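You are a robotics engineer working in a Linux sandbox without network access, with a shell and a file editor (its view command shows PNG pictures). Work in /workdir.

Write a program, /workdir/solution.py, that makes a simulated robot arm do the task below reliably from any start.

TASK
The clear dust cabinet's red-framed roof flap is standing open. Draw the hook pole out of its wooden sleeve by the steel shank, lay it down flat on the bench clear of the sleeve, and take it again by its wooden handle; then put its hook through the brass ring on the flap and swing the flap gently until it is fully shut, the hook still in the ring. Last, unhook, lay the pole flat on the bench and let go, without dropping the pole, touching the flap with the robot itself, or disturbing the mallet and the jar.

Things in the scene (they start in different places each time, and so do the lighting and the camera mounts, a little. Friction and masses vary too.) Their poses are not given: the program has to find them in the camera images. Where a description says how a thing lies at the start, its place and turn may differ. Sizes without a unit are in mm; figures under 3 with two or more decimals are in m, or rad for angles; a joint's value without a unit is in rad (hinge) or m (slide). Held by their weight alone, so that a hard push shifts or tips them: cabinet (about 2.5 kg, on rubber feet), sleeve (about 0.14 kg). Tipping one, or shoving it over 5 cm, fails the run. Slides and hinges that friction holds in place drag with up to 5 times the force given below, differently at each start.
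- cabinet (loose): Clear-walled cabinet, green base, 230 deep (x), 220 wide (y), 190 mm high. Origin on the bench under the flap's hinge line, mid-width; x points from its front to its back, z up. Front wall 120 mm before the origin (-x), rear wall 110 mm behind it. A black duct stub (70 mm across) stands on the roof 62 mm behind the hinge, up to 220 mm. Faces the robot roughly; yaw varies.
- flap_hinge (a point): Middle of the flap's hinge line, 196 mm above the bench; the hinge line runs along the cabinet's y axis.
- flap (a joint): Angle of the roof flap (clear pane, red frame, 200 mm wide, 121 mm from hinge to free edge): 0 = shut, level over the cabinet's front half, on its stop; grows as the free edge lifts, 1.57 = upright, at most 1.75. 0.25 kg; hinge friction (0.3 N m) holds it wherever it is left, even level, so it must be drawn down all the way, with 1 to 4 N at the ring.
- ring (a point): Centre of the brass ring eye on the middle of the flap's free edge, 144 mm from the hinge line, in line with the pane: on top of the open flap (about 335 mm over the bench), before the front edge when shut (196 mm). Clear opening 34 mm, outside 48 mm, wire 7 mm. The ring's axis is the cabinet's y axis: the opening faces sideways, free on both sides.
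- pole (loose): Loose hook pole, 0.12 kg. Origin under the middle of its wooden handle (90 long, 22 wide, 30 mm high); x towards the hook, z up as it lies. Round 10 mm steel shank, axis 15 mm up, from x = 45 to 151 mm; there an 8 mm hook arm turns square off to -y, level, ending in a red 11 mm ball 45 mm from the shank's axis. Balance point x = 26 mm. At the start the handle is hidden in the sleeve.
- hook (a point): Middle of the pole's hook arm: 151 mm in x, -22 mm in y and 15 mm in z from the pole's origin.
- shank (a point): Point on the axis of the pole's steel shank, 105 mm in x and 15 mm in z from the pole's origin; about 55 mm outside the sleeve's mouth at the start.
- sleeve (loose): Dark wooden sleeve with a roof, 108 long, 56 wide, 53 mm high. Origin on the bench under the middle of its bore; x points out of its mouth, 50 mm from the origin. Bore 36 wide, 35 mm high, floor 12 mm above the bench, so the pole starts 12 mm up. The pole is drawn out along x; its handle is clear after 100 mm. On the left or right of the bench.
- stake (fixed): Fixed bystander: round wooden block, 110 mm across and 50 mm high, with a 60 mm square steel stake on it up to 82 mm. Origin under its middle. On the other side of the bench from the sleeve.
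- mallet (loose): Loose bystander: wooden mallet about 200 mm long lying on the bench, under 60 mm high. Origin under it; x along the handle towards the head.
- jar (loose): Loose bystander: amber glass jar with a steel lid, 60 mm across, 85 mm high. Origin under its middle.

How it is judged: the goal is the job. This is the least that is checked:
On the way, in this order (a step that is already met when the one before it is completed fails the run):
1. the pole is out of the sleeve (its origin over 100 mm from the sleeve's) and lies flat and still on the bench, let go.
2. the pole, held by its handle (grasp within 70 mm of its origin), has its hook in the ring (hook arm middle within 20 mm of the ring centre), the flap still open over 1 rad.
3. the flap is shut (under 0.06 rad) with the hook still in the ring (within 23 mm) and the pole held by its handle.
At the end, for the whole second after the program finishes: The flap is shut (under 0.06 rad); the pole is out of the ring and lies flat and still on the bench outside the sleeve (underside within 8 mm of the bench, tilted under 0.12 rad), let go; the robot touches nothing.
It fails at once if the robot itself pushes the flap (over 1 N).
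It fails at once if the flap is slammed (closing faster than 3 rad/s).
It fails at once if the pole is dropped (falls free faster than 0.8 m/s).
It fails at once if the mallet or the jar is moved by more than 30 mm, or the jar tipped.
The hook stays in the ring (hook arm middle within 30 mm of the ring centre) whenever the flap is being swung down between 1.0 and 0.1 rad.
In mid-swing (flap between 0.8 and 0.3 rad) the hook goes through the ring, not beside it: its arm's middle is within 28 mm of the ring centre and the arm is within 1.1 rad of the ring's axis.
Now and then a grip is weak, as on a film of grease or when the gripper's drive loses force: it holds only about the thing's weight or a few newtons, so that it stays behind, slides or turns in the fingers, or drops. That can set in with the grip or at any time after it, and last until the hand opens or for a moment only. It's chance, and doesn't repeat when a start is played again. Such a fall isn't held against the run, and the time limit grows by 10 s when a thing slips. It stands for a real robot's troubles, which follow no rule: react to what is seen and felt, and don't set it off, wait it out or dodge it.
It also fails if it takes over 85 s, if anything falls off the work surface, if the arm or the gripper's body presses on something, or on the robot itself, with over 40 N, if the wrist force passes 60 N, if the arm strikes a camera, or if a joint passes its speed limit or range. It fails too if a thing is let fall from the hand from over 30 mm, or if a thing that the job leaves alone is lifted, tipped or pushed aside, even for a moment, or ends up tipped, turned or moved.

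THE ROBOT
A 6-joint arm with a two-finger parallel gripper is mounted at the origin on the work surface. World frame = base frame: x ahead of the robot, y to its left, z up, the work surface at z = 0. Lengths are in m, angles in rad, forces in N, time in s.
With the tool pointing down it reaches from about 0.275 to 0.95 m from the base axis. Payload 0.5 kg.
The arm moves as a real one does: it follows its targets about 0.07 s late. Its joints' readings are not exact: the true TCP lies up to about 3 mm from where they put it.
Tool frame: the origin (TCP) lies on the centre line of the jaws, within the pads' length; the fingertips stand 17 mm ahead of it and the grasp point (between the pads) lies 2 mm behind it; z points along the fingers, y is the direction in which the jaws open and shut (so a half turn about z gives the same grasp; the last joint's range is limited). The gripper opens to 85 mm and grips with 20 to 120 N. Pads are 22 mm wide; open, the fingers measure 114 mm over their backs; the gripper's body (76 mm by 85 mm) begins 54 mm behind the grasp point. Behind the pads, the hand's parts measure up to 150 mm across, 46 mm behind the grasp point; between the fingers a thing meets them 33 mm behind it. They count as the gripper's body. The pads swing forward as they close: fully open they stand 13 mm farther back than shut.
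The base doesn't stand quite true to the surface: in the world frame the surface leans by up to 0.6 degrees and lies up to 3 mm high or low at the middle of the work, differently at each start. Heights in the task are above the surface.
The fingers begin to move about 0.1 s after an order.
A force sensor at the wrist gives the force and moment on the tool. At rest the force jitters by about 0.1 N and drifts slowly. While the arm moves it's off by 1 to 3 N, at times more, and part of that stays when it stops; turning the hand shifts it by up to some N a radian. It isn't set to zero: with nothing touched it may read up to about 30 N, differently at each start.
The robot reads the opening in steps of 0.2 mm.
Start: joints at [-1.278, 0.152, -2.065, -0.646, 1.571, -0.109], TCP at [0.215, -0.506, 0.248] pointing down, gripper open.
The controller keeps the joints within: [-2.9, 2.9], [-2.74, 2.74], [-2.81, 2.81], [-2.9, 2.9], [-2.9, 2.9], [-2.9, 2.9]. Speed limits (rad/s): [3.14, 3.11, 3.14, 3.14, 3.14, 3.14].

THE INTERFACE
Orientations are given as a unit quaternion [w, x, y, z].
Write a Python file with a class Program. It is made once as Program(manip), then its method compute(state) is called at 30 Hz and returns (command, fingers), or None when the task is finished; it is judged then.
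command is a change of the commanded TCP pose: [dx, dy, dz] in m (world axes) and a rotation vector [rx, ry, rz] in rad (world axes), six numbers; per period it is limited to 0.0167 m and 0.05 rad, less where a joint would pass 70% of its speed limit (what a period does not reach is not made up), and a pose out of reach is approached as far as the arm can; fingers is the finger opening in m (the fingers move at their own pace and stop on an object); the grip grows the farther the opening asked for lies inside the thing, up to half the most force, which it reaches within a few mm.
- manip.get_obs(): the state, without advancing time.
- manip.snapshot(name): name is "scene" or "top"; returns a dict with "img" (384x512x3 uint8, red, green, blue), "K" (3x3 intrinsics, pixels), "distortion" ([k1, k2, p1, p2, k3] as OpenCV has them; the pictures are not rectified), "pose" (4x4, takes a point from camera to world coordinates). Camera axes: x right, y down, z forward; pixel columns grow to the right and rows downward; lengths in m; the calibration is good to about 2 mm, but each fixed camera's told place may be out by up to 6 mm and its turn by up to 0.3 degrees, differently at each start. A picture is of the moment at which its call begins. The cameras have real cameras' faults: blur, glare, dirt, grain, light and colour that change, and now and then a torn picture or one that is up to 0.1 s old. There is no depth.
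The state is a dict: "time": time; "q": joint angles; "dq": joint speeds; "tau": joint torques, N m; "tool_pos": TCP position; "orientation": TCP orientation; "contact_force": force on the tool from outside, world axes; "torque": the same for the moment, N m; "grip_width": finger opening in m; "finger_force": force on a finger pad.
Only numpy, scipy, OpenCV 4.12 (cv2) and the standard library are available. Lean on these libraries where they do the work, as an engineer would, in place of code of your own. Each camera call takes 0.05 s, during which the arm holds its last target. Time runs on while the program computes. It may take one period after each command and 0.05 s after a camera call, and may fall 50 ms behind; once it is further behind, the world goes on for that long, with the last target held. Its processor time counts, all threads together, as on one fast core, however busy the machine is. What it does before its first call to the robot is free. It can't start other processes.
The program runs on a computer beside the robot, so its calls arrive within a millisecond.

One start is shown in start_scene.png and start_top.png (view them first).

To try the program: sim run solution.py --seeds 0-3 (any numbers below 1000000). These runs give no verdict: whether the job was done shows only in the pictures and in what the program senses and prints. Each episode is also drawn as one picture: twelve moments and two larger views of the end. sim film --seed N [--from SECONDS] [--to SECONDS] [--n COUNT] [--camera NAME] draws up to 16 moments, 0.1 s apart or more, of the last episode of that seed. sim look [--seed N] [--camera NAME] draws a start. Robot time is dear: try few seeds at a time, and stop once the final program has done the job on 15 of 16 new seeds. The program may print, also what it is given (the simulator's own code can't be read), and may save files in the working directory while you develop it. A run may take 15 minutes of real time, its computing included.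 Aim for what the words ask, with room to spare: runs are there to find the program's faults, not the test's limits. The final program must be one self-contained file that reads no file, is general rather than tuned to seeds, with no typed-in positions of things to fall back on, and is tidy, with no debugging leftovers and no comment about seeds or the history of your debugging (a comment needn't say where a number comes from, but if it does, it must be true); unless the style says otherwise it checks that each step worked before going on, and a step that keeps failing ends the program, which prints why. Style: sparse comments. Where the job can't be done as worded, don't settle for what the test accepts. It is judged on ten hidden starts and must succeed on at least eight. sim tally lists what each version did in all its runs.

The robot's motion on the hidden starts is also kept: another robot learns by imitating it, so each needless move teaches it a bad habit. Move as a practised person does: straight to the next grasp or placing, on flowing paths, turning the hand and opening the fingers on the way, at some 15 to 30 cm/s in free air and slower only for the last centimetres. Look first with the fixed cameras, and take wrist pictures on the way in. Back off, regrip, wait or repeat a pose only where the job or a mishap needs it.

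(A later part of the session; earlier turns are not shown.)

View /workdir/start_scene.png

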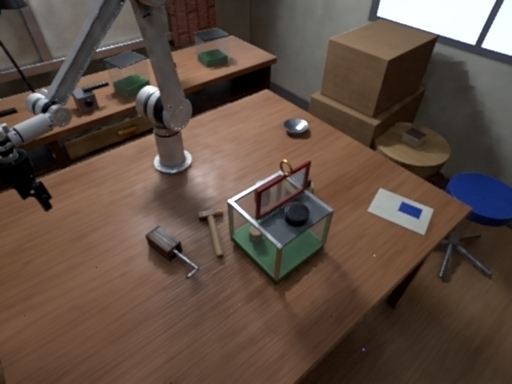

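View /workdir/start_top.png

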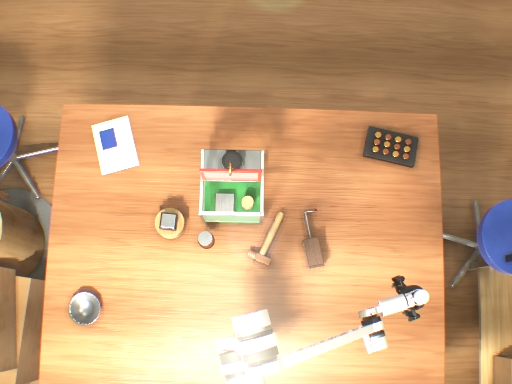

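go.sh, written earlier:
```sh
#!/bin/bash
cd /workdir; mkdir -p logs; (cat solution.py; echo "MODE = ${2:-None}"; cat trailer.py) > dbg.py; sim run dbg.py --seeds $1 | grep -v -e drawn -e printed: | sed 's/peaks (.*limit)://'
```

```bash
cd /workdir && wc -l solution.py && sed -n 1,480p solution.py
```

```bash
cd /workdir && sed -n 480,1000p solution.py; cat go.sh; cat trailer.py; cat t15.py
```

```text
947 solution.py
"""Draw the hook pole from its sleeve, regrip it and pull the cabinet's flap shut with it."""
import itertools

import cv2
import numpy as np
from scipy.optimize import least_squares
from scipy.spatial.transform import Rotation
from scipy.stats import gmean

cv2.setNumThreads(1)

DT = 1 / 30
CAMERAS = ("scene", "top")
HINGE_Z = 0.196
RING = np.array([-0.144, 0, 0])
HOOK = np.array([0.151, -0.022, 0.015])
CABINET_CORNERS = list(itertools.product((-0.12, 0.11), (-0.11, 0.11), (0, 0.19)))
SLEEVE_FLOOR = 0.012
BENCH = (0.15, 0.95, -0.62, 0.62)
WORK = (0.2, 0.75, -0.55, 0.55)


class Mishap(Exception):
    """A step did not work."""


class Impasse(Exception):
    """Trying again would not help."""


# ------------------------------------------------------------------ geometry

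def rot(v):
    return cv2.Rodrigues(np.array(v, float))[0]


def frame(p=(0, 0, 0), r=(0, 0, 0)):
    T = np.eye(4)
    T[:3, :3], T[:3, 3] = rot(r), p
    return T


def flat(x, y, yaw, z=0.0):
    return frame((x, y, z), (0, 0, yaw))


def hinged(angle):
    """The flap's frame in the cabinet's; the pane extends along its -x."""
    return frame((0, 0, HINGE_Z), (0, angle, 0))


def apply(T, p):
    return np.asarray(p) @ T[:3, :3].T + T[:3, 3]


inv = np.linalg.inv


# ------------------------------------------------------------------ edge models
# A model has one row per edge point: position (3), tangent (3), the colour mix that is higher
# inside the edge than outside, the radius of a round bar, the half width and half thickness of a
# flat one, and the height of the wall under the edge (from outside, the outline is its foot).

STEEL, RED, DARK, PALE, BRASS, BROWN, CHANGED = range(7)
MIXES = np.float32([[0.35, 0, 1], [0, 1, -0.3], [-1, 0, 0], [1, -1, 0.5], [0, -0.5, -1], [-0.15, 1, 1]])


def rows(points, tangents, mix, radius=0.0, section=(0.0, 0.0), wall=0.0):
    return np.c_[points, np.broadcast_to(tangents, points.shape), np.tile([mix, radius, *section, wall], (len(points), 1))]


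def edge(a, b, n, mix, **shape):
    a, b = np.array(a, float), np.array(b, float)
    return rows(a + (np.arange(n)[:, None] + 0.5) / n * (b - a), (b - a) / np.linalg.norm(b - a), mix, **shape)


def bar(a, b, n, mix, **shape):
    return np.r_[edge(a, b, n, mix, **shape), edge(b, a, n, mix, **shape)]


def block(x0, x1, half, height, mix):
    c = [(x0, -half, height), (x1, -half, height), (x1, half, height), (x0, half, height)]
    return np.vstack([edge(c[i - 1], c[i], (4, 9)[i % 2], mix, wall=height) for i in range(4)])


def circle(centre, r, n, mix, axes=((1, 0, 0), (0, 1, 0)), **shape):
    a = np.arange(n) * 2 * np.pi / n
    return rows(centre + r * np.c_[np.cos(a), np.sin(a)] @ axes, np.c_[-np.sin(a), np.cos(a)] @ axes, mix, **shape)


def pole_model(mix, tip, z=0.015):
    return [bar((0.06, 0, z), (0.148, 0, z), 11, mix, radius=0.005),
            np.r_[bar((0.151, -0.004, z), (0.151, -0.038, z), 6, mix, radius=0.004),
                  circle((0.151, -0.045, z), 0, 6, tip, radius=0.005)]]


CABINET = np.r_[bar((-0.115, 0.104, 0.188), (0.105, 0.104, 0.188), 11, STEEL, radius=0.0064),
                bar((-0.115, -0.104, 0.188), (0.105, -0.104, 0.188), 11, STEEL, radius=0.0064),
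                bar((-0.115, -0.1, 0.188), (-0.115, 0.1, 0.188), 10, STEEL, radius=0.0064),
                edge((0.109, -0.1, 0.189), (0.109, 0.1, 0.189), 10, STEEL),
                circle((0.062, 0, 0.22), 0.034, 16, DARK, wall=0.03)]
FLAP = np.r_[bar((-0.115, -0.095, 0), (-0.115, 0.095, 0), 16, RED, section=(0.006, 0.003)),
             bar((-0.11, 0.094, 0), (-0.014, 0.094, 0), 8, RED, section=(0.006, 0.003)),
             bar((-0.11, -0.094, 0), (-0.014, -0.094, 0), 8, RED, section=(0.006, 0.003)),
             circle(RING, 0.0205, 12, BRASS, ((1, 0, 0), (0, 0, 1)), radius=0.0045),
             circle(RING, 0.0205, 12, BRASS, ((1, 0, 0), (0, 0, -1)), radius=0.0045)]
SHEATHED = [block(-0.058, 0.05, 0.028, 0.053, BROWN), *pole_model(STEEL, RED, 0.015 + SLEEVE_FLOOR)]
POLE = pole_model(STEEL, RED)
HELD_POLE = list(zip(POLE, pole_model(CHANGED, CHANGED)))
JAR = circle((0, 0, 0.085), 0.028, 20, STEEL)
STAKE = circle((0, 0, 0.05), 0.055, 32, PALE, wall=0.05)
MALLET = bar((-0.075, 0, 0.015), (0.075, 0, 0.015), 14, PALE, radius=0.012)
ROBOT_FOOT = circle((0, 0, 0.0106), 0.081, 32, STEEL, wall=0.0043)[np.r_[0:10, 19:32]]


# ------------------------------------------------------------------ vision

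class View:
    """One camera's pictures, averaged and undistorted, as colour mixes."""

    def __init__(self, shots, first=None):
        self.K = np.array(shots[0]["K"])
        self.cam = first.cam if first else inv(shots[0]["pose"])
        img = np.mean([s["img"] for s in shots], axis=0, dtype=np.float32)
        img = cv2.undistort(img, self.K, np.array(shots[0]["distortion"]))
        r, g, b = cv2.split(cv2.GaussianBlur(img, (0, 0), 0.5))
        light = (r + g + b) / 3 + 20
        self.colour = cv2.merge([np.log(light), (r - 2 * g + b) / light, (b - r) / light])
        changed = np.zeros_like(light)
        if first:
            change = self.colour - first.colour
            lighting = cv2.medianBlur(cv2.resize(change, None, fx=0.25, fy=0.25, interpolation=cv2.INTER_AREA), 5)
            change -= cv2.resize(lighting, change.shape[1::-1])
            changed = np.sqrt(cv2.transform(change ** 2, np.ones((1, 3))))
        self.mix = np.dstack([cv2.transform(self.colour, MIXES), changed])

    def project(self, p):
        return p[..., :2] / p[..., 2:] * self.K[0, 0] + self.K[:2, 2]

    def sample(self, px):
        return cv2.remap(self.mix, px.astype(np.float32), None, cv2.INTER_LINEAR, borderMode=cv2.BORDER_REPLICATE)

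    def edges(self, model, T):
        """Pixels and outward normals of a model's edge points, T being model to camera."""
        radius, width, thickness, wall = model[:, 7:].T
        across = np.cross(-T[:3, 3] @ T[:3, :3] - model[:, :3], model[:, 3:6])
        p = apply(T, model[:, :3] - np.outer(wall * (across[:, 2] > 0), (0, 0, 1)))
        u = self.project(p)
        t = self.project(p + 1e-3 * model[:, 3:6] @ T[:3, :3].T) - u
        n = t[:, ::-1] * (-1, 1) / (np.hypot(*t.T)[:, None] + 1e-9)
        upright = np.abs(across[:, 2]) / np.linalg.norm(across, axis=1)
        half = (radius + np.hypot(width * np.sqrt(1 - upright ** 2), thickness * upright)) * self.K[0, 0] / p[:, 2]
        return u + n * np.where(half > 0, np.hypot(half, 0.6), 0)[:, None], n

    def measure(self, model, T, reach):
        """For each edge point: the way to the nearest like edge in pixels, its normal, a weight 0..1."""
        u, n = self.edges(model, T)
        i = np.arange(len(u))
        profile = self.sample(u[:, None] + np.arange(-8.75, 8.8, 0.5)[:, None] * n[:, None])
        profile = profile[i, :, model[:, 6].astype(int)]
        step, offsets = profile[:, :-3] - profile[:, 3:], np.arange(-8, 8.1, 0.5)
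        noise = 5 * np.quantile(np.abs(step), 0.35) + 0.008
        k = np.where(np.abs(offsets) <= reach, step * np.exp(-0.5 * (offsets / reach) ** 2), -9).argmax(1)
        k += np.where(step[i, k + 1] > step[i, k], 1, np.where(step[i, k - 1] > step[i, k], -1, 0))
        a, b, c = step[i, k - 1], step[i, k], step[i, k + 1]
        shift = offsets[k] + np.clip(0.25 * (a - c) / np.minimum(a - 2 * b + c, -1e-6), -0.25, 0.25)
        return shift, n, np.maximum(b, 0) ** 2 / (b ** 2 + noise ** 2) * (b >= np.maximum(a, c))

    def score(self, model, pose, reach=1.5):
        """The share of the model's edges that the picture bears out."""
        shift, _, weight = self.measure(model, self.cam @ pose, reach)
        return float(np.mean(weight * np.exp(-(shift / reach) ** 2)))

    def offset(self, placed):
        """The shift in pixels that best lays the (model, pose) pairs on the picture."""
        shifts = np.mgrid[-12:13, -12:13].reshape(2, -1).T
        total = 0
        for model, pose in placed:
            u, n = self.edges(model, self.cam @ pose)
            i, mix = np.arange(len(u)), model[:, 6].astype(int)
            inside, outside = (self.sample((u + side * n)[:, None] + shifts)[i, :, mix] for side in (-1, 1))
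            total += np.tanh((inside - outside) / (4 * np.median(np.abs(inside - outside)) + 0.01)).sum(0)
        return shifts[np.argmax(total)]

    def covers(self, corners, point):
        hull = cv2.convexHull(self.project(apply(self.cam, corners)).astype(np.float32))
        return cv2.pointPolygonTest(hull, self.project(apply(self.cam, point)).tolist(), True) > -3

    def search(self, model, z, yaws, count, box, cell=0.004):
        """The likeliest (x, y, yaw) of a model, matched in the picture's plan view at height z."""
        pad = int(np.hypot(*model[:, :2].T).max() / cell) + 6
        nx, ny = int((box[1] - box[0]) / cell), int((box[3] - box[2]) / cell)
        gx, gy = np.mgrid[-pad:nx + pad, -pad:ny + pad] * cell
        plan = self.sample(self.project(apply(self.cam, np.dstack([gx + box[0], gy + box[2], 0 * gx + z]))))
        maps = {}
        for mix in np.unique(model[:, 6]).astype(int):
            dy, dx = (cv2.Sobel(plan[..., mix].copy(), cv2.CV_32F, *order) for order in ((1, 0), (0, 1)))
            size = cv2.magnitude(dx, dy)
            size = cv2.magnitude(size, 1.5 * cv2.blur(size, (31, 31)) + 0.01)
            dx, dy = cv2.GaussianBlur(dx / size, (0, 0), 0.6), cv2.GaussianBlur(dy / size, (0, 0), 0.6)
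            maps[mix] = [cv2.addWeighted(dx, np.cos(a), dy, np.sin(a), 0) for a in np.arange(16) * np.pi / 8]
        best, turn = np.full((nx, ny), -np.inf, np.float32), np.zeros((nx, ny))
        for yaw in yaws:
            R = rot((0, 0, yaw))[:2, :2]
            inward = model[:, [4, 3]] * (-1, 1) @ R.T
            at = model[:, :2] @ R.T - inward * np.where(model[:, 7:8] > 0, np.maximum(model[:, 7:8], 1.3 * cell), 0)
            bins = np.round(np.arctan2(inward[:, 1], inward[:, 0]) * 8 / np.pi).astype(int) % 16
            total = np.zeros((nx, ny), np.float32)
            for (i, j), b, mix in zip(np.round(at / cell).astype(int) + pad, bins, model[:, 6].astype(int)):
                total += maps[mix][b][i:i + nx, j:j + ny]
            turn[total > best] = yaw
            best = np.maximum(best, total)
        i, j = np.nonzero(best == cv2.dilate(best, np.ones((9, 9))))
        return [(box[0] + i[k] * cell, box[2] + j[k] * cell, turn[i[k], j[k]])
                for k in np.argsort(-best[i, j])[:count]]


def fit(items, place, prior, sigma, reaches, start=None):
    """Adjust parameters until the models lie on the pictures' edges.

    items are (view, model) pairs; place(x) gives each one's model-to-camera transform."""
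    prior, sigma = np.array(prior, float), np.array(sigma, float)
    z = np.zeros(len(prior)) if start is None else (start - prior) / sigma
    for reach in reaches:
        found = []
        for (view, model), T in zip(items, place(prior + z * sigma)):
            shift, n, weight = view.measure(model, T, reach)
            goal = view.project(apply(T, model[:, :3])) + shift[:, None] * n
            found.append((goal, n, 2 * weight / (1 + (2 * shift / reach) ** 2)))

        def residual(z):
            return np.concatenate([z] + [
                w * ((view.project(apply(T, model[:, :3])) - goal) * n).sum(1)
                for (view, model), T, (goal, n, w) in zip(items, place(prior + z * sigma), found)])

        z = least_squares(residual, z, method="lm", max_nfev=2).x
    return prior + z * sigma


def locate(view, parts, z, yaws, box, allowed=lambda x: True):
    """Score and (x, y, yaw) of the best match of a thing that stands on the bench; all its parts must show."""
    found = [(0.0, None)]
    for guess in filter(allowed, view.search(np.vstack(parts), z, yaws, 6, box)):
        x = fit([(view, part) for part in parts], lambda x: [view.cam @ flat(*x)] * len(parts), guess, (0.03, 0.03, 0.2), (3, 3, 2))
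        found.append((gmean([view.score(part, flat(*x)) + 1e-6 for part in parts]), x))
    return max(found, key=lambda f: f[0])


# ------------------------------------------------------------------ paths and clearance
# The hand's frame is the tool's turned z up. On paths a hand pose is (x, y, z, yaw, pitch, roll).

FLIP = np.diag([1.0, -1, -1])
POLE_BALLS = np.array([(x, 0, 0.015, 0.014) for x in (-0.035, -0.012, 0.012, 0.035)]
                      + [(x, 0, 0.015, 0.006) for x in (0.07, 0.09, 0.11, 0.13, 0.151)]
                      + [(0.151, y, 0.015, 0.006) for y in (-0.022, -0.045)])


def hand_balls(opening):
    side = [(opening / 2 + 0.007, -0.005, 0.012), (opening / 2 + 0.012, 0.022, 0.015),
            (0.048 + 0.1 * opening, 0.062, 0.019), (0.04, 0.085, 0.022)]
    column = [(0, 0, z, 0.047) for z in (0.1, 0.14, 0.18)] + [(0, 0, z, 0.06) for z in (0.23, 0.28, 0.33)]
    return np.array([(0, s * y, z, r) for y, z, r in side for s in (1, -1)] + column)


def to_pose(T):
    yaw, pitch, roll = Rotation.from_matrix(T[:3, :3]).as_euler("ZYX")
    radial = np.arctan2(T[1, 3], T[0, 3])
    twist = np.clip((yaw - radial + np.pi) % (2 * np.pi) - np.pi, -2.7, 2.7)
    return np.r_[T[:3, 3], radial + twist, pitch, roll]


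def to_frame(pose):
    return frame(pose[:3], Rotation.from_euler("ZYX", pose[3:]).as_rotvec())


def raised(pose, height):
    return pose + np.eye(6)[2] * height


def solid(T, centre, half, rounding=0.0):
    """An obstacle: a box whose upright sides are grown by `rounding`."""
    return inv(T @ frame(centre)), np.array(half), rounding


def clearance(poses, balls, solids):
    """For each hand pose and each solid, the least gap to the balls that the hand carries."""
    poses = np.atleast_2d(poses)
    R = Rotation.from_euler("ZYX", poses[:, 3:]).as_matrix()
    points = balls[:, :3] @ R.transpose(0, 2, 1) + poses[:, None, :3]
    gaps = []
    for T, half, rounding in solids:
        d = np.abs(apply(T, points)) - half
        side = np.linalg.norm(np.maximum(d[..., :2], 0), axis=2) + np.minimum(d[..., :2].max(2), 0) - rounding
        dist = np.hypot(np.maximum(side, 0), np.maximum(d[..., 2], 0)) + np.minimum(np.maximum(side, d[..., 2]), 0)
        gaps.append((dist - balls[:, 3]).min(1))
    return np.transpose(gaps)


def arc_length(path):
    return np.r_[0, np.cumsum(np.linalg.norm(np.diff(path, axis=0) * (1, 1, 1, 0.2, 0.2, 0.2), axis=1) + 1e-9)]


def resample(path, along, at):
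    return np.column_stack([np.interp(at, along, column) for column in path.T])


def rounded(corners):
    """An evenly sampled path along the corners, each of them cut by a parabola."""
    corners = np.array(corners)
    legs, last = np.diff(arc_length(corners)), len(corners) - 2
    t = np.linspace(0, 1, 16)[:, None]
    parts = [corners[:1]]
    for i in range(1, last + 1):
        a, b, c = corners[i - 1:i + 2]
        a = b + (a - b) * min(0.7 if i == 1 else 0.5, 0.15 / legs[i - 1])
        c = b + (c - b) * min(0.7 if i == last else 0.5, 0.15 / legs[i])
        parts.append((1 - t) ** 2 * a + 2 * t * (1 - t) * b + t ** 2 * c)
    path = np.vstack(parts + [corners[-1:]])
    s = arc_length(path)
    return resample(path, s, np.linspace(0, s[-1], int(s[-1] / 0.004) + 3))


def timed(path, speed, first=(), last=()):
    """One pose per period, easing off in bends and at the ends; `first` and `last` list slow (length, speed)s."""
    s = arc_length(path)
    at = np.linspace(0, s[-1], 400)
    near = [resample(path[:, :3], s, at + d) for d in (-0.008, 0, 0.008)]
    bend = np.linalg.norm(near[0] - 2 * near[1] + near[2], axis=1) / 0.008 ** 2
    bend[(at < 0.008) | (at > s[-1] - 0.008)] = 0
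    limit = np.minimum(speed ** 2, 0.9 / (bend + 1e-3))
    for way, stretches in ((at, first), (s[-1] - at, last)):
        for length, slow in stretches:
            limit[way < length] = np.minimum(limit[way < length], slow ** 2)
    v = np.sqrt((limit + 1.2 * np.abs(at - at[:, None])).min(1))
    t = np.r_[0, np.cumsum(np.diff(at) / v[1:])]
    at = np.interp(np.arange(0, t[-1] + DT, DT), t, at)
    window = np.hanning(int(6 + 32 * speed))[1:-1]
    at = np.convolve(np.pad(at, len(window) - 1, mode="edge"), window / window.sum(), "valid")
    return resample(path, s, at[1:])


def elbow_room(poses):
    """How far the wrist is from both ends of its range of distances to the shoulder."""
    poses = np.atleast_2d(poses)
    up = Rotation.from_euler("ZYX", poses[:, 3:]).as_matrix()[:, :, 2]
    wrist = poses[:, :3] + 0.1963 * up
    turn = np.arctan2(wrist[:, 1], wrist[:, 0]) - np.arcsin(0.06 / np.maximum(np.hypot(*wrist[:, :2].T), 0.06))
    out = np.c_[np.cos(turn), np.sin(turn)]
    lean = np.arctan2((up[:, :2] * out).sum(1), up[:, 2])
    span = np.hypot((wrist[:, :2] * out).sum(1) - 0.1536 * np.cos(lean), wrist[:, 2] + 0.1536 * np.sin(lean) - 0.2596)
    return np.minimum(span - 0.145, 0.83 - span)


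def route(lead_out, lead_in, balls, solids, strict=True):
    """The shortest of a few flowing paths between two leads that keeps clear of the solids."""
    a, b = lead_out[-1], lead_in[0]
    detours = [[]]
    for share, up, inward in itertools.product((0.15, 0.5, 0.85), (0, 0.06, 0.12, 0.2), (-0.06, 0, 0.06, 0.12, 0.2)):
        via = raised(a + share * (b - a), up)
        via[:2] *= 1 - inward / np.hypot(*via[:2])
        detours.append([via])
    detours.sort(key=lambda via: arc_length(np.array([a, *via, b]))[-1] + 0.01 * len(via))
    best = (-np.inf, None, False)
    for via in detours:
        path = rounded([*lead_out, *via, *lead_in])
        probes = np.r_[path[:-1:3], path[-1:]]
        s = arc_length(probes)
        gap = np.minimum(clearance(probes, balls, solids).min(1), elbow_room(probes))
        ends = np.minimum(gap[0] + 0.2 * np.maximum(s - 0.12, 0), gap[-1] + 0.2 * np.maximum(s[-1] - s - 0.12, 0))
        spare = (gap - np.minimum(0.03, ends - 0.003)).min()
        if spare >= 0:
            return path
        best = max(best, (spare, path, gap.min() > min(0, gap[0] - 0.002)), key=lambda c: c[0])
    if strict and not best[2]:
        raise Impasse("there is no clear way for the hand")
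    return best[1]


# ------------------------------------------------------------------ the job

AIR_SPEED = 0.3
SHANK_OPENING, HANDLE_OPENING = 0.048, 0.054
SHANK_GRASPS = [frame((0.085, 0, 0.021)), frame((0.11, 0, 0.021)), frame((0.118, 0, 0.024), (0, 0.35, 0))]
HANDLE_GRASP = np.array([0.031, 0, 0.025])
LEAN = 0.3          # the hand leans over the shank, so that the pole rides nose up under an upright hand
DRAW = 0.125
RING_PLAY = 0.013
STANDOFF = 0.052
SHUT = 0.035
FIRM_PULL = 6.0     # a weak grip would slip before it gave this force
TRIES = 5


class Program:
    def __init__(self, manip):
        self.manip = manip
        self.first = (None, None)
        self.fingers = 0.085
        self.grip = None
        self.drawn = self.hooked = self.shut = False
        self.steps = self.run()

    def compute(self, state):
        self.state = state
        command = next(self.steps, None)
        return None if command is None else (command, self.fingers)

    # -------------------------------------------------------------- moving and feeling

    def hand(self):
        T = frame(self.state["tool_pos"])
        T[:3, :3] = Rotation.from_quat(self.state["orientation"], scalar_first=True).as_matrix() @ FLIP
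        return T

    def force(self):
        return np.array(self.state["contact_force"])

    def tare(self):
        self.unloaded = self.force(), np.array(self.state["torque"])

    def empty(self):
        return self.state["grip_width"] < 0.004

    def step(self, pose):
        turn = Rotation.from_euler("ZYX", pose[3:]) * Rotation.from_euler("ZYX", self.pose[3:]).inv()
        command = np.r_[pose[:3] - self.pose[:3], turn.as_rotvec()]
        self.pose = pose
        return command

    def follow(self, poses, stop=lambda: False):
        """Go through the poses; True if `stop` cut the move short."""
        for pose in poses:
            if stop():
                return True
            yield self.step(pose)
        return False

    def move(self, corners, speed, stop=lambda: False):
        return (yield from self.follow(timed(rounded([self.pose, *corners]), speed), stop))

    def hold(self, seconds):
        yield from self.follow([self.pose] * round(seconds / DT))

    def pushed(self, limit):
        zero = self.force()
        return lambda: np.linalg.norm(self.force() - zero) > limit

    def slack(self):
        """Whether the pole is gone or the fingers have lost their force."""
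        return self.empty() or self.state["finger_force"] < 25

    def grasp(self, path, speed, grip, widths, what):
        if (yield from self.follow(timed(path, speed, last=[(0.015, 0.08)]), self.pushed(15))):
            raise Mishap(f"ran into something on the way to the {what}")
        self.fingers = 0.0
        seen = []
        while len(seen) < 60 and (len(seen) < 8 or seen[-3] - seen[-1] > 0.0003):
            seen.append(self.state["grip_width"])
            yield self.step(self.pose)
        if not widths[0] < seen[-1] < widths[1]:
            raise Mishap(f"the fingers closed to {seen[-1] * 1000:.0f} mm, which is not the {what}")
        self.grip = grip
        self.tare()

    def let_go(self):
        self.fingers, self.grip = HANDLE_OPENING, None
        for _ in range(45):
            if self.state["grip_width"] > HANDLE_OPENING - 0.012:
                return
            yield self.step(self.pose)
        raise Mishap("the fingers do not open")

    # -------------------------------------------------------------- looking

    def look(self, count):
        shots = [[self.manip.snapshot(name) for name in CAMERAS]]
        self.state = self.manip.get_obs()
        shots += [[self.manip.snapshot(name) for name in CAMERAS] for _ in range(count - 1)]
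        return [View(taken, first) for taken, first in zip(zip(*shots), self.first)]
```

```text

    def survey(self, views):
        """Find everything, and the cameras' errors from where both see the same things."""
        scene, top = views
        seen, cabinet = locate(top, [CABINET], 0.19, np.arange(-1.3, 1.31, 0.065), (0.4, 1.0, -0.4, 0.4))
        if seen < 0.35:
            raise Mishap("cannot find the cabinet")
        angle = max(np.arange(0.9, 1.8, 0.04), key=lambda a: top.score(FLAP, flat(*cabinet) @ hinged(a)))
        corners = apply(flat(*cabinet), CABINET_CORNERS)

        turns = np.arange(-np.pi, np.pi, 0.08)
        for view in (top, scene):
            seen, sleeve = locate(view, SHEATHED, 0.04, turns, WORK, lambda x: not top.covers(corners, (*x[:2], 0)))
            print('sleeve', round(seen, 2))
            if seen > 0.45:
                break
        else:
            raise Mishap("cannot find the sleeve")

        def aim(shift):
            return np.array([-shift[1], shift[0], 0]) / scene.K[0, 0]

        # The robot's foot shows how the scene camera is off, and the cabinet then how the top one is.
        scene_turn = aim(scene.offset([(ROBOT_FOOT, np.eye(4))]))
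        hinge = apply(flat(*cabinet), (0, 0, HINGE_Z))
        turn = aim(scene.offset([(CABINET, flat(*cabinet)), (FLAP, flat(*cabinet) @ hinged(angle))])) - scene_turn
        eye, ray = inv(scene.cam)[:3, 3], rot(turn) @ apply(scene.cam, hinge) @ scene.cam[:3, :3]
        moved = eye + ray * (HINGE_Z - eye[2]) / ray[2] - hinge
        was, now = apply(top.cam, [hinge, hinge + moved])
        top_turn = np.cross(now, was) / (was @ was)

        def unpack(x):
            bench = frame((0.55, 0, x[12]), (x[13], x[14], 0)) @ frame((-0.55, 0, 0))
            return ([frame(x[0:3], x[3:6]) @ scene.cam, frame(x[6:9], x[9:12]) @ top.cam], bench,
                    bench @ flat(*x[15:18]), x[18], bench @ flat(*x[19:22]))

        def place(x):
            cams, _, cabinet, angle, sleeve = unpack(x)
            return [cam @ T for cam in cams for T in (cabinet, cabinet @ hinged(angle), sleeve, sleeve, sleeve)] + cams[:1]

        items = [(view, model) for view in views for model in (CABINET, FLAP, *SHEATHED)] + [(scene, ROBOT_FOOT)]
        sigma = np.r_[2 * ([0.003] * 3 + [0.0025] * 3), 0.0017, 0.005, 0.005, 0.03, 0.03, 0.1, 0.2, 0.03, 0.03, 0.1]
        start = np.r_[0, 0, 0, scene_turn, 0, 0, 0, top_turn, 0, 0, 0, cabinet + moved, angle, sleeve + moved]
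        x = fit(items, place, np.r_[np.zeros(15), start[15:]], sigma, (4, 3, 2.5, 1.5), start)
        (scene.cam, top.cam), self.bench, self.cabinet, self.angle, self.sleeve = unpack(x)
        self.pole = self.sleeve @ frame((0, 0, SLEEVE_FLOOR))
        self.first = views
        self.find_bystanders(top, corners)

    def find_bystanders(self, top, cabinet_corners):
        taken = [apply(self.sleeve, (x, 0, 0))[:2] for x in (0, 0.06, 0.13)]

        def free(x):
            return not top.covers(cabinet_corners, (*x[:2], 0)) and np.hypot(*(np.array(taken) - x[:2]).T).min() > 0.05

        self.bystanders = []
        far_side = (*WORK[:2], WORK[2], 0) if self.sleeve[1, 3] > 0 else (*WORK[:2], 0, WORK[3])
        for model, z, box, least, height, radius in ((STAKE, 0.04, far_side, 0.3, 0.082, 0.055), (JAR, 0.085, WORK, 0.7, 0.085, 0.03)):
            seen, x = locate(top, [model], z, [0], box, free)
            if seen > least:
                self.bystanders.append(solid(flat(*x), (0, 0, 0), (0, 0, height), radius))
                taken.append(x[:2])

        seen, x = locate(top, [MALLET], 0.015, np.arange(0, np.pi, 0.1), WORK, free)
        if seen > 0.5:
            # The head is at the end with more to see beside the handle; in doubt, both ends get one.
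            self.bystanders.append(solid(flat(*x), (0, 0, 0), (0.09, 0, 0.035), 0.015))
            beside = np.array(list(itertools.product(np.arange(0.07, 0.13, 0.004), (-0.034, -0.026, 0.026, 0.034), [0.02])))
            ends = [flat(*x), flat(*x) @ flat(0, 0, np.pi)]
            busy = [top.sample(top.project(apply(top.cam @ end, beside))[None])[..., PALE].std() for end in ends]
            self.bystanders += [solid(end, (0.097, 0, 0), (0.027, 0.045, 0.05))
                                for end, b in zip(ends, busy) if b > 0.6 * max(busy)]

    def flap_angle(self, views, low=-0.06, high=1.8):
        angle = max(np.arange(low, high, 0.04),
                    key=lambda a: sum(view.score(FLAP, self.cabinet @ hinged(a), 2) for view in views))
        return fit([(view, FLAP) for view in views],
                   lambda x: [view.cam @ self.cabinet @ hinged(x[0]) for view in views], [angle], [0.1], (2.5, 1.5))[0]

    def find_flap(self, views):
        moved = fit([(view, CABINET) for view in views],
                    lambda x: [view.cam @ self.cabinet @ flat(*x) for view in views],
                    (0, 0, 0), (0.01, 0.01, 0.05), (5, 3, 1.5))
        if np.hypot(*moved[:2]) > 0.003:
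            self.cabinet = self.cabinet @ flat(*moved)
        self.angle = self.flap_angle(views)
        print("flap", round(self.angle, 3), np.round(moved * 1000, 1))

    def find_pole_in_hand(self, views):
        """Correct the grip from the pictures; returns how far that moves the hook."""
        hand = self.hand()

        def rate(grip, reach=1.5):
            """Both the shank and the hook must show, each as steel or as new in the picture."""
            return np.mean([np.sqrt(np.prod([max(view.score(model, hand @ grip, reach) for model in part)
                                             for part in HELD_POLE])) for view in views])

        def refine(grip):
            x = fit([(view, np.vstack(sum(HELD_POLE, ()))) for view in views],
                    lambda x: [view.cam @ hand @ frame(x[:3], x[3:]) @ grip for view in views],
                    np.zeros(6), (0.004, 0.002, 0.003, 0.005, 0.02, 0.005), (4, 3, 2, 1.5))
            return frame(x[:3], x[3:]) @ grip

        grip = refine(self.grip)
        if rate(grip) < 0.42:
            slips = [frame(r=(0, turn, 0)) @ self.grip @ frame((slide, 0, -sink)) for turn, slide, sink in
                     itertools.product(np.arange(-0.32, 0.33, 0.08), np.arange(-0.03, 0.021, 0.01), (0, 0.012))]
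            slips.sort(key=lambda slip: -rate(slip, 3))
            slipped = max(map(refine, slips[:3]), key=rate)
            print("wide", round(rate(grip), 2), round(rate(slipped), 2))
            if rate(slipped) > max(rate(grip) + 0.08, 0.35):
                grip = slipped
            elif rate(grip) < 0.27:
                grip = self.grip
        print("in hand", np.round(1000 * (apply(grip, HOOK) - apply(self.grip, HOOK)), 1),
              round(rate(grip), 2))
        moved, self.grip = np.linalg.norm(apply(grip, HOOK) - apply(self.grip, HOOK)), grip
        return moved

    def infer_slip(self):
        """Turn and slide the pole in the fingers as far as it takes for its hook to be within the ring."""
        flap, hook = inv(self.hand()) @ self.cabinet @ hinged(max(self.angle, 0)), apply(self.grip, HOOK)
        off = (apply(inv(flap), hook) - RING) * (1, 0, 1)
        excess = max(np.linalg.norm(off) - RING_PLAY - 0.002, 0)
        (x0, _, z0), (x1, _, z1) = hook, hook - flap[:3, :3] @ off * excess / np.linalg.norm(off)
        turn, slide = np.arctan2(z0, x0) - np.arctan2(z1, x1), np.hypot(x1, z1) - np.hypot(x0, z0)
        self.grip = frame(r=(0, turn, 0)) @ self.grip @ frame((slide, 0, 0))
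        print("slip", np.round(1000 * off, 1), round(turn, 3), round(1000 * slide, 1))
        return excess

    def find_pole(self, views):
        """Find the pole where it was let go or, failing that, anywhere on the bench; False if it is not seen."""
        def refine(pole, tilt=0.003):
            x = fit([(view, np.vstack(POLE)) for view in views],
                    lambda x: [view.cam @ pole @ frame(x[:3], x[3:]) for view in views],
                    np.zeros(6), (0.01, 0.006, 0.001, 0.003, tilt, 0.05), (5, 3, 2, 1.5))
            pole = pole @ frame(x[:3], x[3:])
            return max(gmean([view.score(part, pole) + 1e-6 for part in POLE]) for view in views), pole

        seen, pole = refine(self.pole)
        print("pole", round(seen, 2), np.round(1000 * (pole - self.pole)[:3, 3], 1))
        if seen < 0.5:
            guesses = views[1].search(np.vstack(POLE), 0.015, np.arange(-np.pi, np.pi, 0.07), 10, BENCH)
            found = [refine(self.bench @ flat(*guess)) for guess in guesses
                     if not views[1].covers(apply(self.cabinet, CABINET_CORNERS), apply(flat(*guess), HOOK))]
            found += [refine(self.sleeve @ frame((out, 0, SLEEVE_FLOOR)), 0.06) for out in np.arange(0, 0.1, 0.012)]
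            elsewhere = max(found, key=lambda f: f[0])
            print("found", round(elsewhere[0], 2), np.round(elsewhere[1][:3, 3], 3))
            if elsewhere[0] > 0.5:
                seen, pole = elsewhere
        if seen > 0.35:
            self.pole = pole
        return seen > 0.35

    # -------------------------------------------------------------- planning

    def solids(self):
        flap = self.cabinet @ hinged(self.angle)
        return self.bystanders + [solid(self.cabinet, (-0.005, 0, 0.1), (0.115, 0.11, 0.1)),
                                  solid(self.cabinet, (0.062, 0, 0.2), (0, 0, 0.02), 0.035),
                                  solid(flap, (-0.06, 0, 0), (0.061, 0.1, 0.006)),
                                  solid(flap, RING, (0.024, 0.004, 0.024))]

    def all_solids(self):
        return self.solids() + [solid(self.sleeve, (-0.004, 0, 0), (0.054, 0.028, 0.053))]

    @staticmethod
    def laden(grip):
        return np.r_[hand_balls(0.022), np.c_[apply(grip, POLE_BALLS[:, :3]), POLE_BALLS[:, 3]]]

    def plan_draw(self):
        """Where to take the shank, and the hand's way out, bent away from whatever stands near.

        Only if no bend within the bore's play will do is the sleeve swivelled on its spot first."""
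        solids, plans = self.solids(), []
        out = min(apply(inv(self.sleeve), self.pole[:3, 3])[0], DRAW - 0.02)
        for swivel, bend in itertools.product((0, 0.15, -0.15, 0.3, -0.3, 0.45, -0.45, 0.6, -0.6),
                                              (0, 0.15, -0.15, 0.3, -0.3, 0.45, -0.45, 0.6, -0.6)):
            poles = [self.sleeve @ flat(0, 0, turn) @ flat(0.05, 0, bend * u ** 2, SLEEVE_FLOOR + 0.0025)
                     @ frame((out + u * (DRAW - out) - 0.05, 0, 0))
                     for turn, u in [(0, 0)] + [(swivel, u) for u in np.linspace(0, 1, 12)]]
            spot = poles[-1] @ frame((0, 0, -SLEEVE_FLOOR - 0.0025))
            at_handle = to_pose(spot @ frame(HANDLE_GRASP, (0, LEAN, 0)))
            for penalty, grasp in zip((0, 0.002, 0.004), SHANK_GRASPS):
                path = np.array([to_pose(T @ grasp) for T in poles])
                gaps = np.r_[clearance(path, self.laden(inv(grasp)), solids),
                             clearance(path[0], hand_balls(SHANK_OPENING), solids),
                             clearance([path[-1], at_handle], hand_balls(HANDLE_OPENING), solids)].min(0)
                crowding = (np.maximum(0.025 - gaps, 0) ** 2).sum() / 0.015
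                plans.append((crowding + 0.008 * abs(bend) + 0.03 * abs(swivel) + penalty, gaps.min(), grasp, path, spot, swivel))
            best = min(plans, key=lambda plan: plan[0])
            if best[1] > 0.02 or (bend == -0.6 and best[1] > 0.008):
                break
        return best[1:]

    def at_ring(self, angle, aside=0.0, offset=(0, 0, 0), back=0.0, nose_up=None):
        """The hand pose for the hook in the ring at this flap angle, `offset` being in the flap's frame."""
        hook = apply(hinged(angle), RING + offset) + (-back, aside, 0)
        if nose_up is None:
            nose_up = np.interp(angle, (0.2, 1.1), (LEAN, 0.5))
        return to_pose(self.cabinet @ frame(hook, (0, -nose_up, 0)) @ frame(-HOOK) @ inv(self.grip))

    def past_ring(self, pose):
        """A corner in front of the ring, if the way between the pose and the hook's side crosses it."""
        crosses = apply(inv(self.cabinet), pose[:3])[1] < 0
        return [self.at_ring(max(self.angle, 0), 0.01, back=0.085)] if crosses else []

    # -------------------------------------------------------------- steps

    def draw(self):
        gap, grasp, path, self.spot, swivel = self.plan_draw()
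        print("draw", round(gap, 3), swivel, round(path[-1, 3] - path[0, 3], 2))
        if gap < -0.004:
            raise Impasse("there is no room to draw the pole")
        goal = to_pose(self.pole @ grasp)
        self.fingers = SHANK_OPENING
        approach = route([self.pose], [raised(goal, 0.11), goal], hand_balls(SHANK_OPENING), self.all_solids())
        yield from self.grasp(approach, AIR_SPEED, inv(grasp), (0.004, 0.014), "shank")
        down = to_pose(self.spot @ grasp)
        path = np.r_[[self.pose], path[:-2], rounded([path[-2], path[-1], raised(down, 0.004)])]
        if not (yield from self.set_down(path, down[2], 0.17)):
            self.grip = None
            raise Mishap("the pole did not come out")
        self.sleeve = self.sleeve @ flat(0, 0, swivel - np.clip(swivel, -0.15, 0.15))
        self.pole, self.drawn = self.spot, True

    def set_down(self, path, height, speed, first=()):
        """Follow the path, which ends with the hand at about this height, until the pole rests; let go."""
        lifts = []

        def blocked():
            return self.empty() or np.linalg.norm(self.force() - self.unloaded[0]) > 18

        def touches():
            if self.pose[2] < height + 0.03:
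                lifts.append(self.force()[2])
            return len(lifts) > 4 and lifts[-1] > np.median(lifts) + 3

        end = np.r_[path[-1, :2], height - 0.008, path[-1, 3:]]
        poses = timed(np.r_[path, [end]], speed, first, [(0.028, 0.045), (0.014, 0.016)])
        yield from self.follow(poses, lambda: blocked() or touches())
        if self.pose[2] < height + 0.035:
            # A pole that has turned in the fingers touches early, with one end, and is pressed level.
            yield from self.follow([raised(self.pose, -d) for d in np.arange(0, self.pose[2] - height - 0.003, 0.0005)], blocked)
        print("down", round(1000 * (self.pose[2] - height), 1))
        if self.empty() or np.hypot(*(self.pose - end)[:2]) > 0.01 or self.pose[2] > height + 0.025:
            return False
        self.fingers = HANDLE_OPENING
        yield self.step(raised(self.pose, 0.001))
        yield from self.let_go()
        return True

    def take_handle(self):
        balls, solids = hand_balls(HANDLE_OPENING), self.all_solids()
        grasps = [frame(HANDLE_GRASP - (back, 0, 0), (0, lean, 0)) for back in (0, 0.02, 0.04) for lean in (LEAN, 0.1, 0.5)]
        gaps = [min(clearance(pose, balls, solids).min(), elbow_room(pose)[0], 0.004)
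                for pose in (to_pose(self.pole @ grasp) for grasp in grasps)]
        if max(gaps) < 0:
            raise Impasse("the pole lies where the hand cannot take it")
        grasp = grasps[np.argmax(gaps)]
< truncated lines 261-264 >
...:
            path, speed = route([self.pose], [raised(goal, 0.11), goal], balls, solids), AIR_SPEED
        yield from self.grasp(path, speed, inv(grasp), (0.017, 0.026), "handle")

    def hook(self):
        wait = self.at_ring(self.angle, STANDOFF, back=0.035)
        path = route([self.pose, raised(self.pose, 0.12)], [*self.past_ring(self.pose), wait],
                     self.laden(self.grip), self.all_solids())
        hit = self.pushed(18)
        if (yield from self.follow(timed(path, AIR_SPEED), lambda: self.slack() or hit())):
            raise Mishap("the grip gave way" if self.slack() else "struck something on the way to the ring")
        yield from self.hold(0.1)
        if self.find_pole_in_hand(self.look(2)) > 0.016:
            raise Mishap("the pole has slipped in the fingers")
        yield self.step(self.pose)
        self.tare()
        corners = [self.at_ring(self.angle, aside) for aside in (STANDOFF, 0.02, 0)]
        hit = self.pushed(4.5)
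        self.hooked = True
        if (yield from self.move(corners, 0.08, lambda: self.slack() or hit())):
            raise Mishap("the hook did not pass into the ring")

    def pull(self):
        """Draw the ring round its arc; returns how that ended: "stop", "end" or "slip".

        A stiff flap is pulled as nearly along the pole as the ring allows, so that the pole
        does not turn in the fingers and the cabinet is held down rather than tipped."""
        start, trim, pulls, moments = self.angle, 0.0, [], []
        arc = np.zeros((2, 6))
        arc[1, 0] = (start + 0.12) * 0.144 + RING_PLAY
        check = start - 0.19
        drift = self.pose - self.at_ring(start)
        for way in timed(arc, 0.1, last=[(0.025, 0.03)])[:, 0]:
            angle = start - max(way - RING_PLAY, 0) / 0.144
            outward, _, against = (self.force() - self.unloaded[0]) @ (self.cabinet @ hinged(angle))[:3, :3]
            pulls.append(against)
            moments.append((self.unloaded[1] - self.state["torque"]) @ self.cabinet[:3, 1])
            pull = np.mean(pulls[-8:])
            slant = np.clip(1.1 - angle, -0.45, 0.7) * np.clip((pull - 1) / 5, 0, 1)
            trim = np.clip(trim + 1e-4 * (max(pull, 0) * np.tan(slant) - outward), -0.006, 0.006)
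            if angle < 0.02 and len(pulls) > 18 and np.mean(pulls[-2:]) > np.mean(pulls[-13:-5]) + 2.3:
                print("stop felt", round(angle, 3), round(pull, 1), round(trim * 1000, 1))
                return "stop"
            if self.slack() or np.linalg.norm(self.force() - self.unloaded[0]) > 22:
                return "slip"
            if max(moments[-2:]) < 0.65 * max(moments[-8:]) - 0.1:
                print("pull dropped", angle)
                return "slip"
            if angle < check and angle > 0.25:
                doubtful, check = start - angle < 0.3 or pull < FIRM_PULL, angle - 0.35
                if doubtful and self.flap_lags(angle):
                    return "slip"
            lead = min(way, RING_PLAY)
            offset = (-lead * np.sin(slant) - trim, 0, -lead * np.cos(slant))
            yield self.step(self.at_ring(angle, offset=offset) + drift * max(1 - way / RING_PLAY, 0))
        print("no stop felt", round(pull, 1), round(trim * 1000, 1))
        return "end"

    def flap_lags(self, angle):
        """A picture on the move from the camera that best sees the flap turn; the other must confirm a lag."""
        ring = np.array([apply(self.cabinet @ hinged(a), RING) for a in (angle, angle + 0.2)])
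        cameras = sorted(zip(CAMERAS, self.first), key=lambda c: -np.hypot(*np.ptp(c[1].project(apply(c[1].cam, ring)), axis=0)))
        behind = np.linalg.norm(self.pose[:3] - self.state["tool_pos"]) / 0.144
        for name, first in cameras:
            lag = self.flap_angle([View([self.manip.snapshot(name)], first)], angle - 0.04, angle + 0.5) - angle - behind
            print("lag", name, round(lag, 3), round(behind, 3))
            if lag < 0.11:
                return False
            behind = 0.02
        return True

    def swing(self):
        for _ in range(TRIES):
            before = self.angle
            ending = yield from self.pull()
            yield from self.hold(0.1)
            if self.empty():
                raise Mishap("the pole slid out of the fingers")
            self.find_flap(self.look(2))
            stuck = self.angle > before - 0.005
            self.shut = self.angle < (SHUT if ending == "stop" or stuck else SHUT / 2)
            if self.shut:
                self.angle = 0.0
            slip = self.infer_slip()
            if self.shut:
                return
            if stuck or self.slack() or (ending == "slip" and slip > 0.01):
                break
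        raise Mishap("the flap does not follow the hook")

    def lay_down(self):
        """Slide the hook out of the ring if it is in, and lay the pole where it lay before."""
        barely_lifted = not self.hooked and np.linalg.norm(self.pose[:3] - apply(self.pole, HANDLE_GRASP)) < 0.06
        place = self.pole if barely_lifted else self.spot
        goal = to_pose(place @ inv(self.grip))
        goal[4] = np.clip(goal[4], -0.3, 0.8)
        goal[2] = apply(place, HANDLE_GRASP)[2]
        out, lead = np.array([self.pose]), [self.pose]
        if self.hooked:
            angle, nose_up = max(self.angle, 0), np.arcsin((inv(self.cabinet) @ self.hand() @ self.grip)[2, 0])
            out = rounded([self.pose, *(self.at_ring(angle, aside, nose_up=nose_up) for aside in (0, 0.006, 0.025, 0.042))])
            lead = [out[-1], self.at_ring(angle, 0.066, back=0.012, nose_up=nose_up), *self.past_ring(goal)]
        first, self.hooked = [(0.05, 0.08)] * self.hooked, False
        balls, solids = self.laden(self.grip), self.all_solids()
        if barely_lifted:
            path = np.array([self.pose, np.r_[goal[:2], self.pose[2], goal[3:]]])
        elif inv(self.grip)[0, 3] < 0.01:
            balls = np.vstack([self.laden(frame(r=(0, droop, 0)) @ self.grip) for droop in (0, 0.7, 1.4)])
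            above = raised(goal, 0.2) + np.r_[0.07 * place[:2, 0], 0, 0, 0, 0]
            path = np.r_[out[:-1], route(lead, [above], balls, solids, strict=False)]
            yield from self.follow(timed(path, 0.2, first), self.empty)
            yield from self.drag_down(goal)
            path, first = np.array([self.pose, np.r_[goal[:2], self.pose[2], goal[3:]]]), ()
        else:
            path = np.r_[out[:-1], route(lead, [raised(goal, 0.13), raised(goal, 0.02)], balls, solids)]
        if not (yield from self.set_down(path, goal[2], AIR_SPEED, first)):
            raise Mishap("the pole fell, or struck something, on the way to the bench")
        self.pole = place

    def drag_down(self, goal):
        """Lower a pole that is held off its balance and may droop: once its hook rests, draw the hand back."""
        zero, resting = self.force()[2], False
        for _ in range(240):
            if self.empty() or self.pose[2] < goal[2] + 0.025:
                return
            lift = self.force()[2] - zero
            resting = resting or lift > 2.5 or self.pose[2] < goal[2] + 0.08
            back = (goal - self.pose)[:2] * resting
            back *= min(1, 0.0025 / (np.hypot(*back) + 1e-9))
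            yield self.step(self.pose + np.r_[back, -0.002 * np.clip(1 - lift / 8, -0.3, 1), 0, 0, 0])

    def withdraw(self, turn=0.0):
        """Lift the open hand up and back, and round the base by `turn`, to uncover the bench under it."""
        balls, solids, goals = hand_balls(HANDLE_OPENING), self.all_solids(), []
        for height, inward in itertools.product((0.15, 0.22, 0.3, 0.4), (0, 0.08)):
            goal = to_pose(flat(0, 0, turn) @ flat(*self.pose[:2], self.pose[3], max(self.pose[2], height)) @ frame((-0.08, 0, 0)))
            goal[:2] *= max(np.hypot(*goal[:2]) - inward, 0.36) / np.hypot(*goal[:2])
            goals.append(goal)
        goal = max(goals, key=lambda goal: min(clearance(goal, balls, solids).min(), 0.025))
        path = route([self.pose, raised(self.pose, 0.06)], [goal], balls, solids)
        if (yield from self.follow(timed(path, AIR_SPEED), self.pushed(15))):
            raise Mishap("struck something while lifting the hand away")

    def recover(self):
        """Get the pole onto the bench, and see afresh how things stand."""
        yield from self.hold(0.1)
        if self.grip is not None and not self.empty():
            yield from self.lay_down()
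        self.hooked = False
        yield from self.let_go()
        for turn in (0.0, 0.7):
            yield from self.withdraw(turn * np.sign(self.sleeve[1, 3]))
            views = self.look(3)
            if self.find_pole(views):
                break
        else:
            raise Mishap("cannot find the pole lying flat on the bench")
        yield self.step(self.pose)
        if np.linalg.norm(self.pose[:3] - self.state["tool_pos"]) > 0.005:
            self.pose = to_pose(self.hand())
        self.find_flap(views)
        self.shut = self.shut and self.angle < 1.5 * SHUT
        out, across, _ = apply(inv(self.sleeve), self.pole[:3, 3])
        self.drawn = not (-0.03 < out < 0.105 and abs(across) < 0.03)

    def job(self):
        if not self.drawn:
            yield from self.draw()
        if not self.shut:
            yield from self.take_handle()
            yield from self.hook()
            yield from self.swing()
            yield from self.lay_down()
            yield from self.withdraw()
            views = self.look(1)
            self.find_flap(views)
            if self.angle > 1.5 * SHUT:
                raise Mishap("the flap has come open again")
            if not (self.find_pole(views) or self.find_pole(self.look(4))):
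                raise Mishap("the pole is not seen lying on the bench")

    def run(self):
        self.pose = to_pose(self.hand())
        for count in (3, 3, 2, 6, 2, 8):
            try:
                self.survey(self.look(count))
                break
            except Mishap as mishap:
                print(mishap)
        else:
            print("giving up: the pictures do not show enough")
            return
        for attempt in range(TRIES):
            try:
                if attempt:
                    yield from self.recover()
                yield from self.job()
                print("done: the flap is shut and the pole lies on the bench")
                return
            except Mishap as mishap:
                print(f"{self.state['time']:.1f} s: {mishap}")
            except Impasse as impasse:
                print(f"giving up: {impasse}")
                return
        print("giving up: the steps keep failing")
#!/bin/bash
cd /workdir; mkdir -p logs; (cat solution.py; echo "MODE = ${2:-None}"; cat trailer.py) > dbg.py; sim run dbg.py --seeds $1 | grep -v -e drawn -e printed: | sed 's/peaks (.*limit)://'


import pickle as _pk, glob as _gl, traceback as _tb
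_Base = Program
class _M:
    def __init__(s, m, log): s.m, s.log = m, log
    def get_obs(s): return s.m.get_obs()
    def snapshot(s, n):
        st = s.m.get_obs(); r = s.m.snapshot(n); s.log['shots'].append((n, r, st)); return r
class Program(_Base):
    def __init__(s, m):
        s.mode, s.t0, s.over, s.weak = MODE, None, False, False
        s.log = {'shots': [], 'st': []}
        super().__init__(_M(m, s.log))
        s.name = '/workdir/logs/r%03d.pkl' % len(_gl.glob('/workdir/logs/r*.pkl'))
        open(s.name, 'wb').close(); print(s.name)
    def compute(s, st):
        real = st['finger_force']
        if s.weak and s.mode[3]: st = dict(st, finger_force=60.0)
        try: r = super().compute(st)
        except Exception: print(_tb.format_exc()); r = None
        g, ph = s.steps, []
        while g is not None and getattr(g, 'gi_frame', None): ph.append(g.gi_code.co_name); g = g.gi_yieldfrom
        if r is not None and s.mode:
            phase, delay, force, mask, span = s.mode
            if phase in ph and s.t0 is None and s.fingers == 0: s.t0 = st['time']
            on = s.t0 is not None and not s.over and st['time'] >= s.t0 + delay
            if on and (s.fingers > 0 or st['time'] > s.t0 + delay + span): s.over, on = True, False
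            if on and not s.weak: s.gap = (0.02203 if st['grip_width'] > 0.015 else 0.0096) - force / 38000; print('TEST loosen at', st['time'])
            s.weak = on
            if on:
                if real < 25 and 'pull' not in ph: s.gap += 1.5e-6 * np.clip(real - force, -5, 10)
                r = (r[0], s.gap if real > 0.05 or force == 0 and span < 1 else 0.0)
                if force == 0: r = (r[0], 0.024)
        s.log['st'].append(dict(st, real=real, cmd=s.pose.copy(), fingers=s.fingers, ph='/'.join(ph[1:])))
        if r is None or st['time'] > 82 or len(s.log['st']) % 150 == 0:
            L = dict(s.log, vars={k: v for k, v in vars(s).items() if k not in ('manip', 'steps', 'log', 'first') and not callable(v)})
            if s.first[0]: L['vars']['cams'] = dict(scene=s.first[0].cam, top=s.first[1].cam)
            if r is not None: L['shots'] = []
            _pk.dump(L, open(s.name, 'wb'))
        return r
from t11 import *
tiles=[]
for k in [-i for i in range(56) if i!=10]+[11,22,28,31,24,26,27,29,30]:
    p=Program(None)
    if k>0: p,G=quiet(prog,k); sh=G[0]['top']
    else: quiet(p.survey,[View(dev.shots(-k,n)) for n in('scene','top')]); sh=dev.shots(-k,'top')
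    t=time.time(); gap,grasp,path,spot,sw=p.plan_draw(); t=time.time()-t
    p.state=dev.load(0)['st']; p.pose=to_pose(p.hand()); goal=to_pose(p.pole@grasp)
    a=route([p.pose],[raised(goal, 0.11), goal], hand_balls(SHANK_OPENING),p.all_solids())
    G=frame(HANDLE_GRASP,(0,LEAN,0)); p.pose=h=to_pose(spot@G); p.grip=inv(G)
    b=route([p.pose,raised(p.pose, 0.12)], [*p.past_ring(h),p.at_ring(p.angle, STANDOFF,back=.035)],p.laden(p.grip),p.all_solids())
    cb=clearance(b,p.laden(p.grip),p.solids()).min(); p.angle=0
    c=route([p.at_ring(0, .042),p.at_ring(0,.066,back=.012),*p.past_ring(h)],[raised(h,.13),raised(h,.02)],p.laden(p.grip),p.all_solids())
    cl=[clearance(a,hand_balls(.048),p.solids()).min(),cb,clearance(c[12:],p.laden(p.grip),p.solids()).min()]
    if gap<.025 or sw or min(cl)<.015 or abs(path[-1,3]-path[0,3])>.01: print(k,'gap %.3f along %.3f sw %.2f turn %.2f t %.2f'%(gap,grasp[0,3],sw,path[-1,3]-path[0,3],t),np.array(cl))
    top=p.first[1]; im=cv2.undistort(sh[0]['img'],top.K,sh[0]['distortion'])[...,::-1].copy()
    px=lambda P:np.round(top.project(apply(top.cam,P))).astype(np.int32)
    for T,hf,r in p.bystanders: cv2.polylines(im,[px(apply(inv(T),[(sx*(hf[0]+r),sy*(hf[1]+r),hf[2]/2) for sx,sy in((1,1),(1,-1),(-1,-1),(-1,1))]))],True,(0,0,255))
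    cv2.polylines(im,[px(apply(spot,[(-.045,0,.015),(.151,0,.015),(.151,-.045,.015)]))],False,(0,0,0))
    im=im[125:305,110:380].copy(); cv2.putText(im,str(k),(5,20),0,.7,(255,0,0),2);tiles.append(im)
cv2.imwrite('pics/m.png',np.vstack([np.hstack(tiles[i:i+8]) for i in range(0,64,8)]))
```

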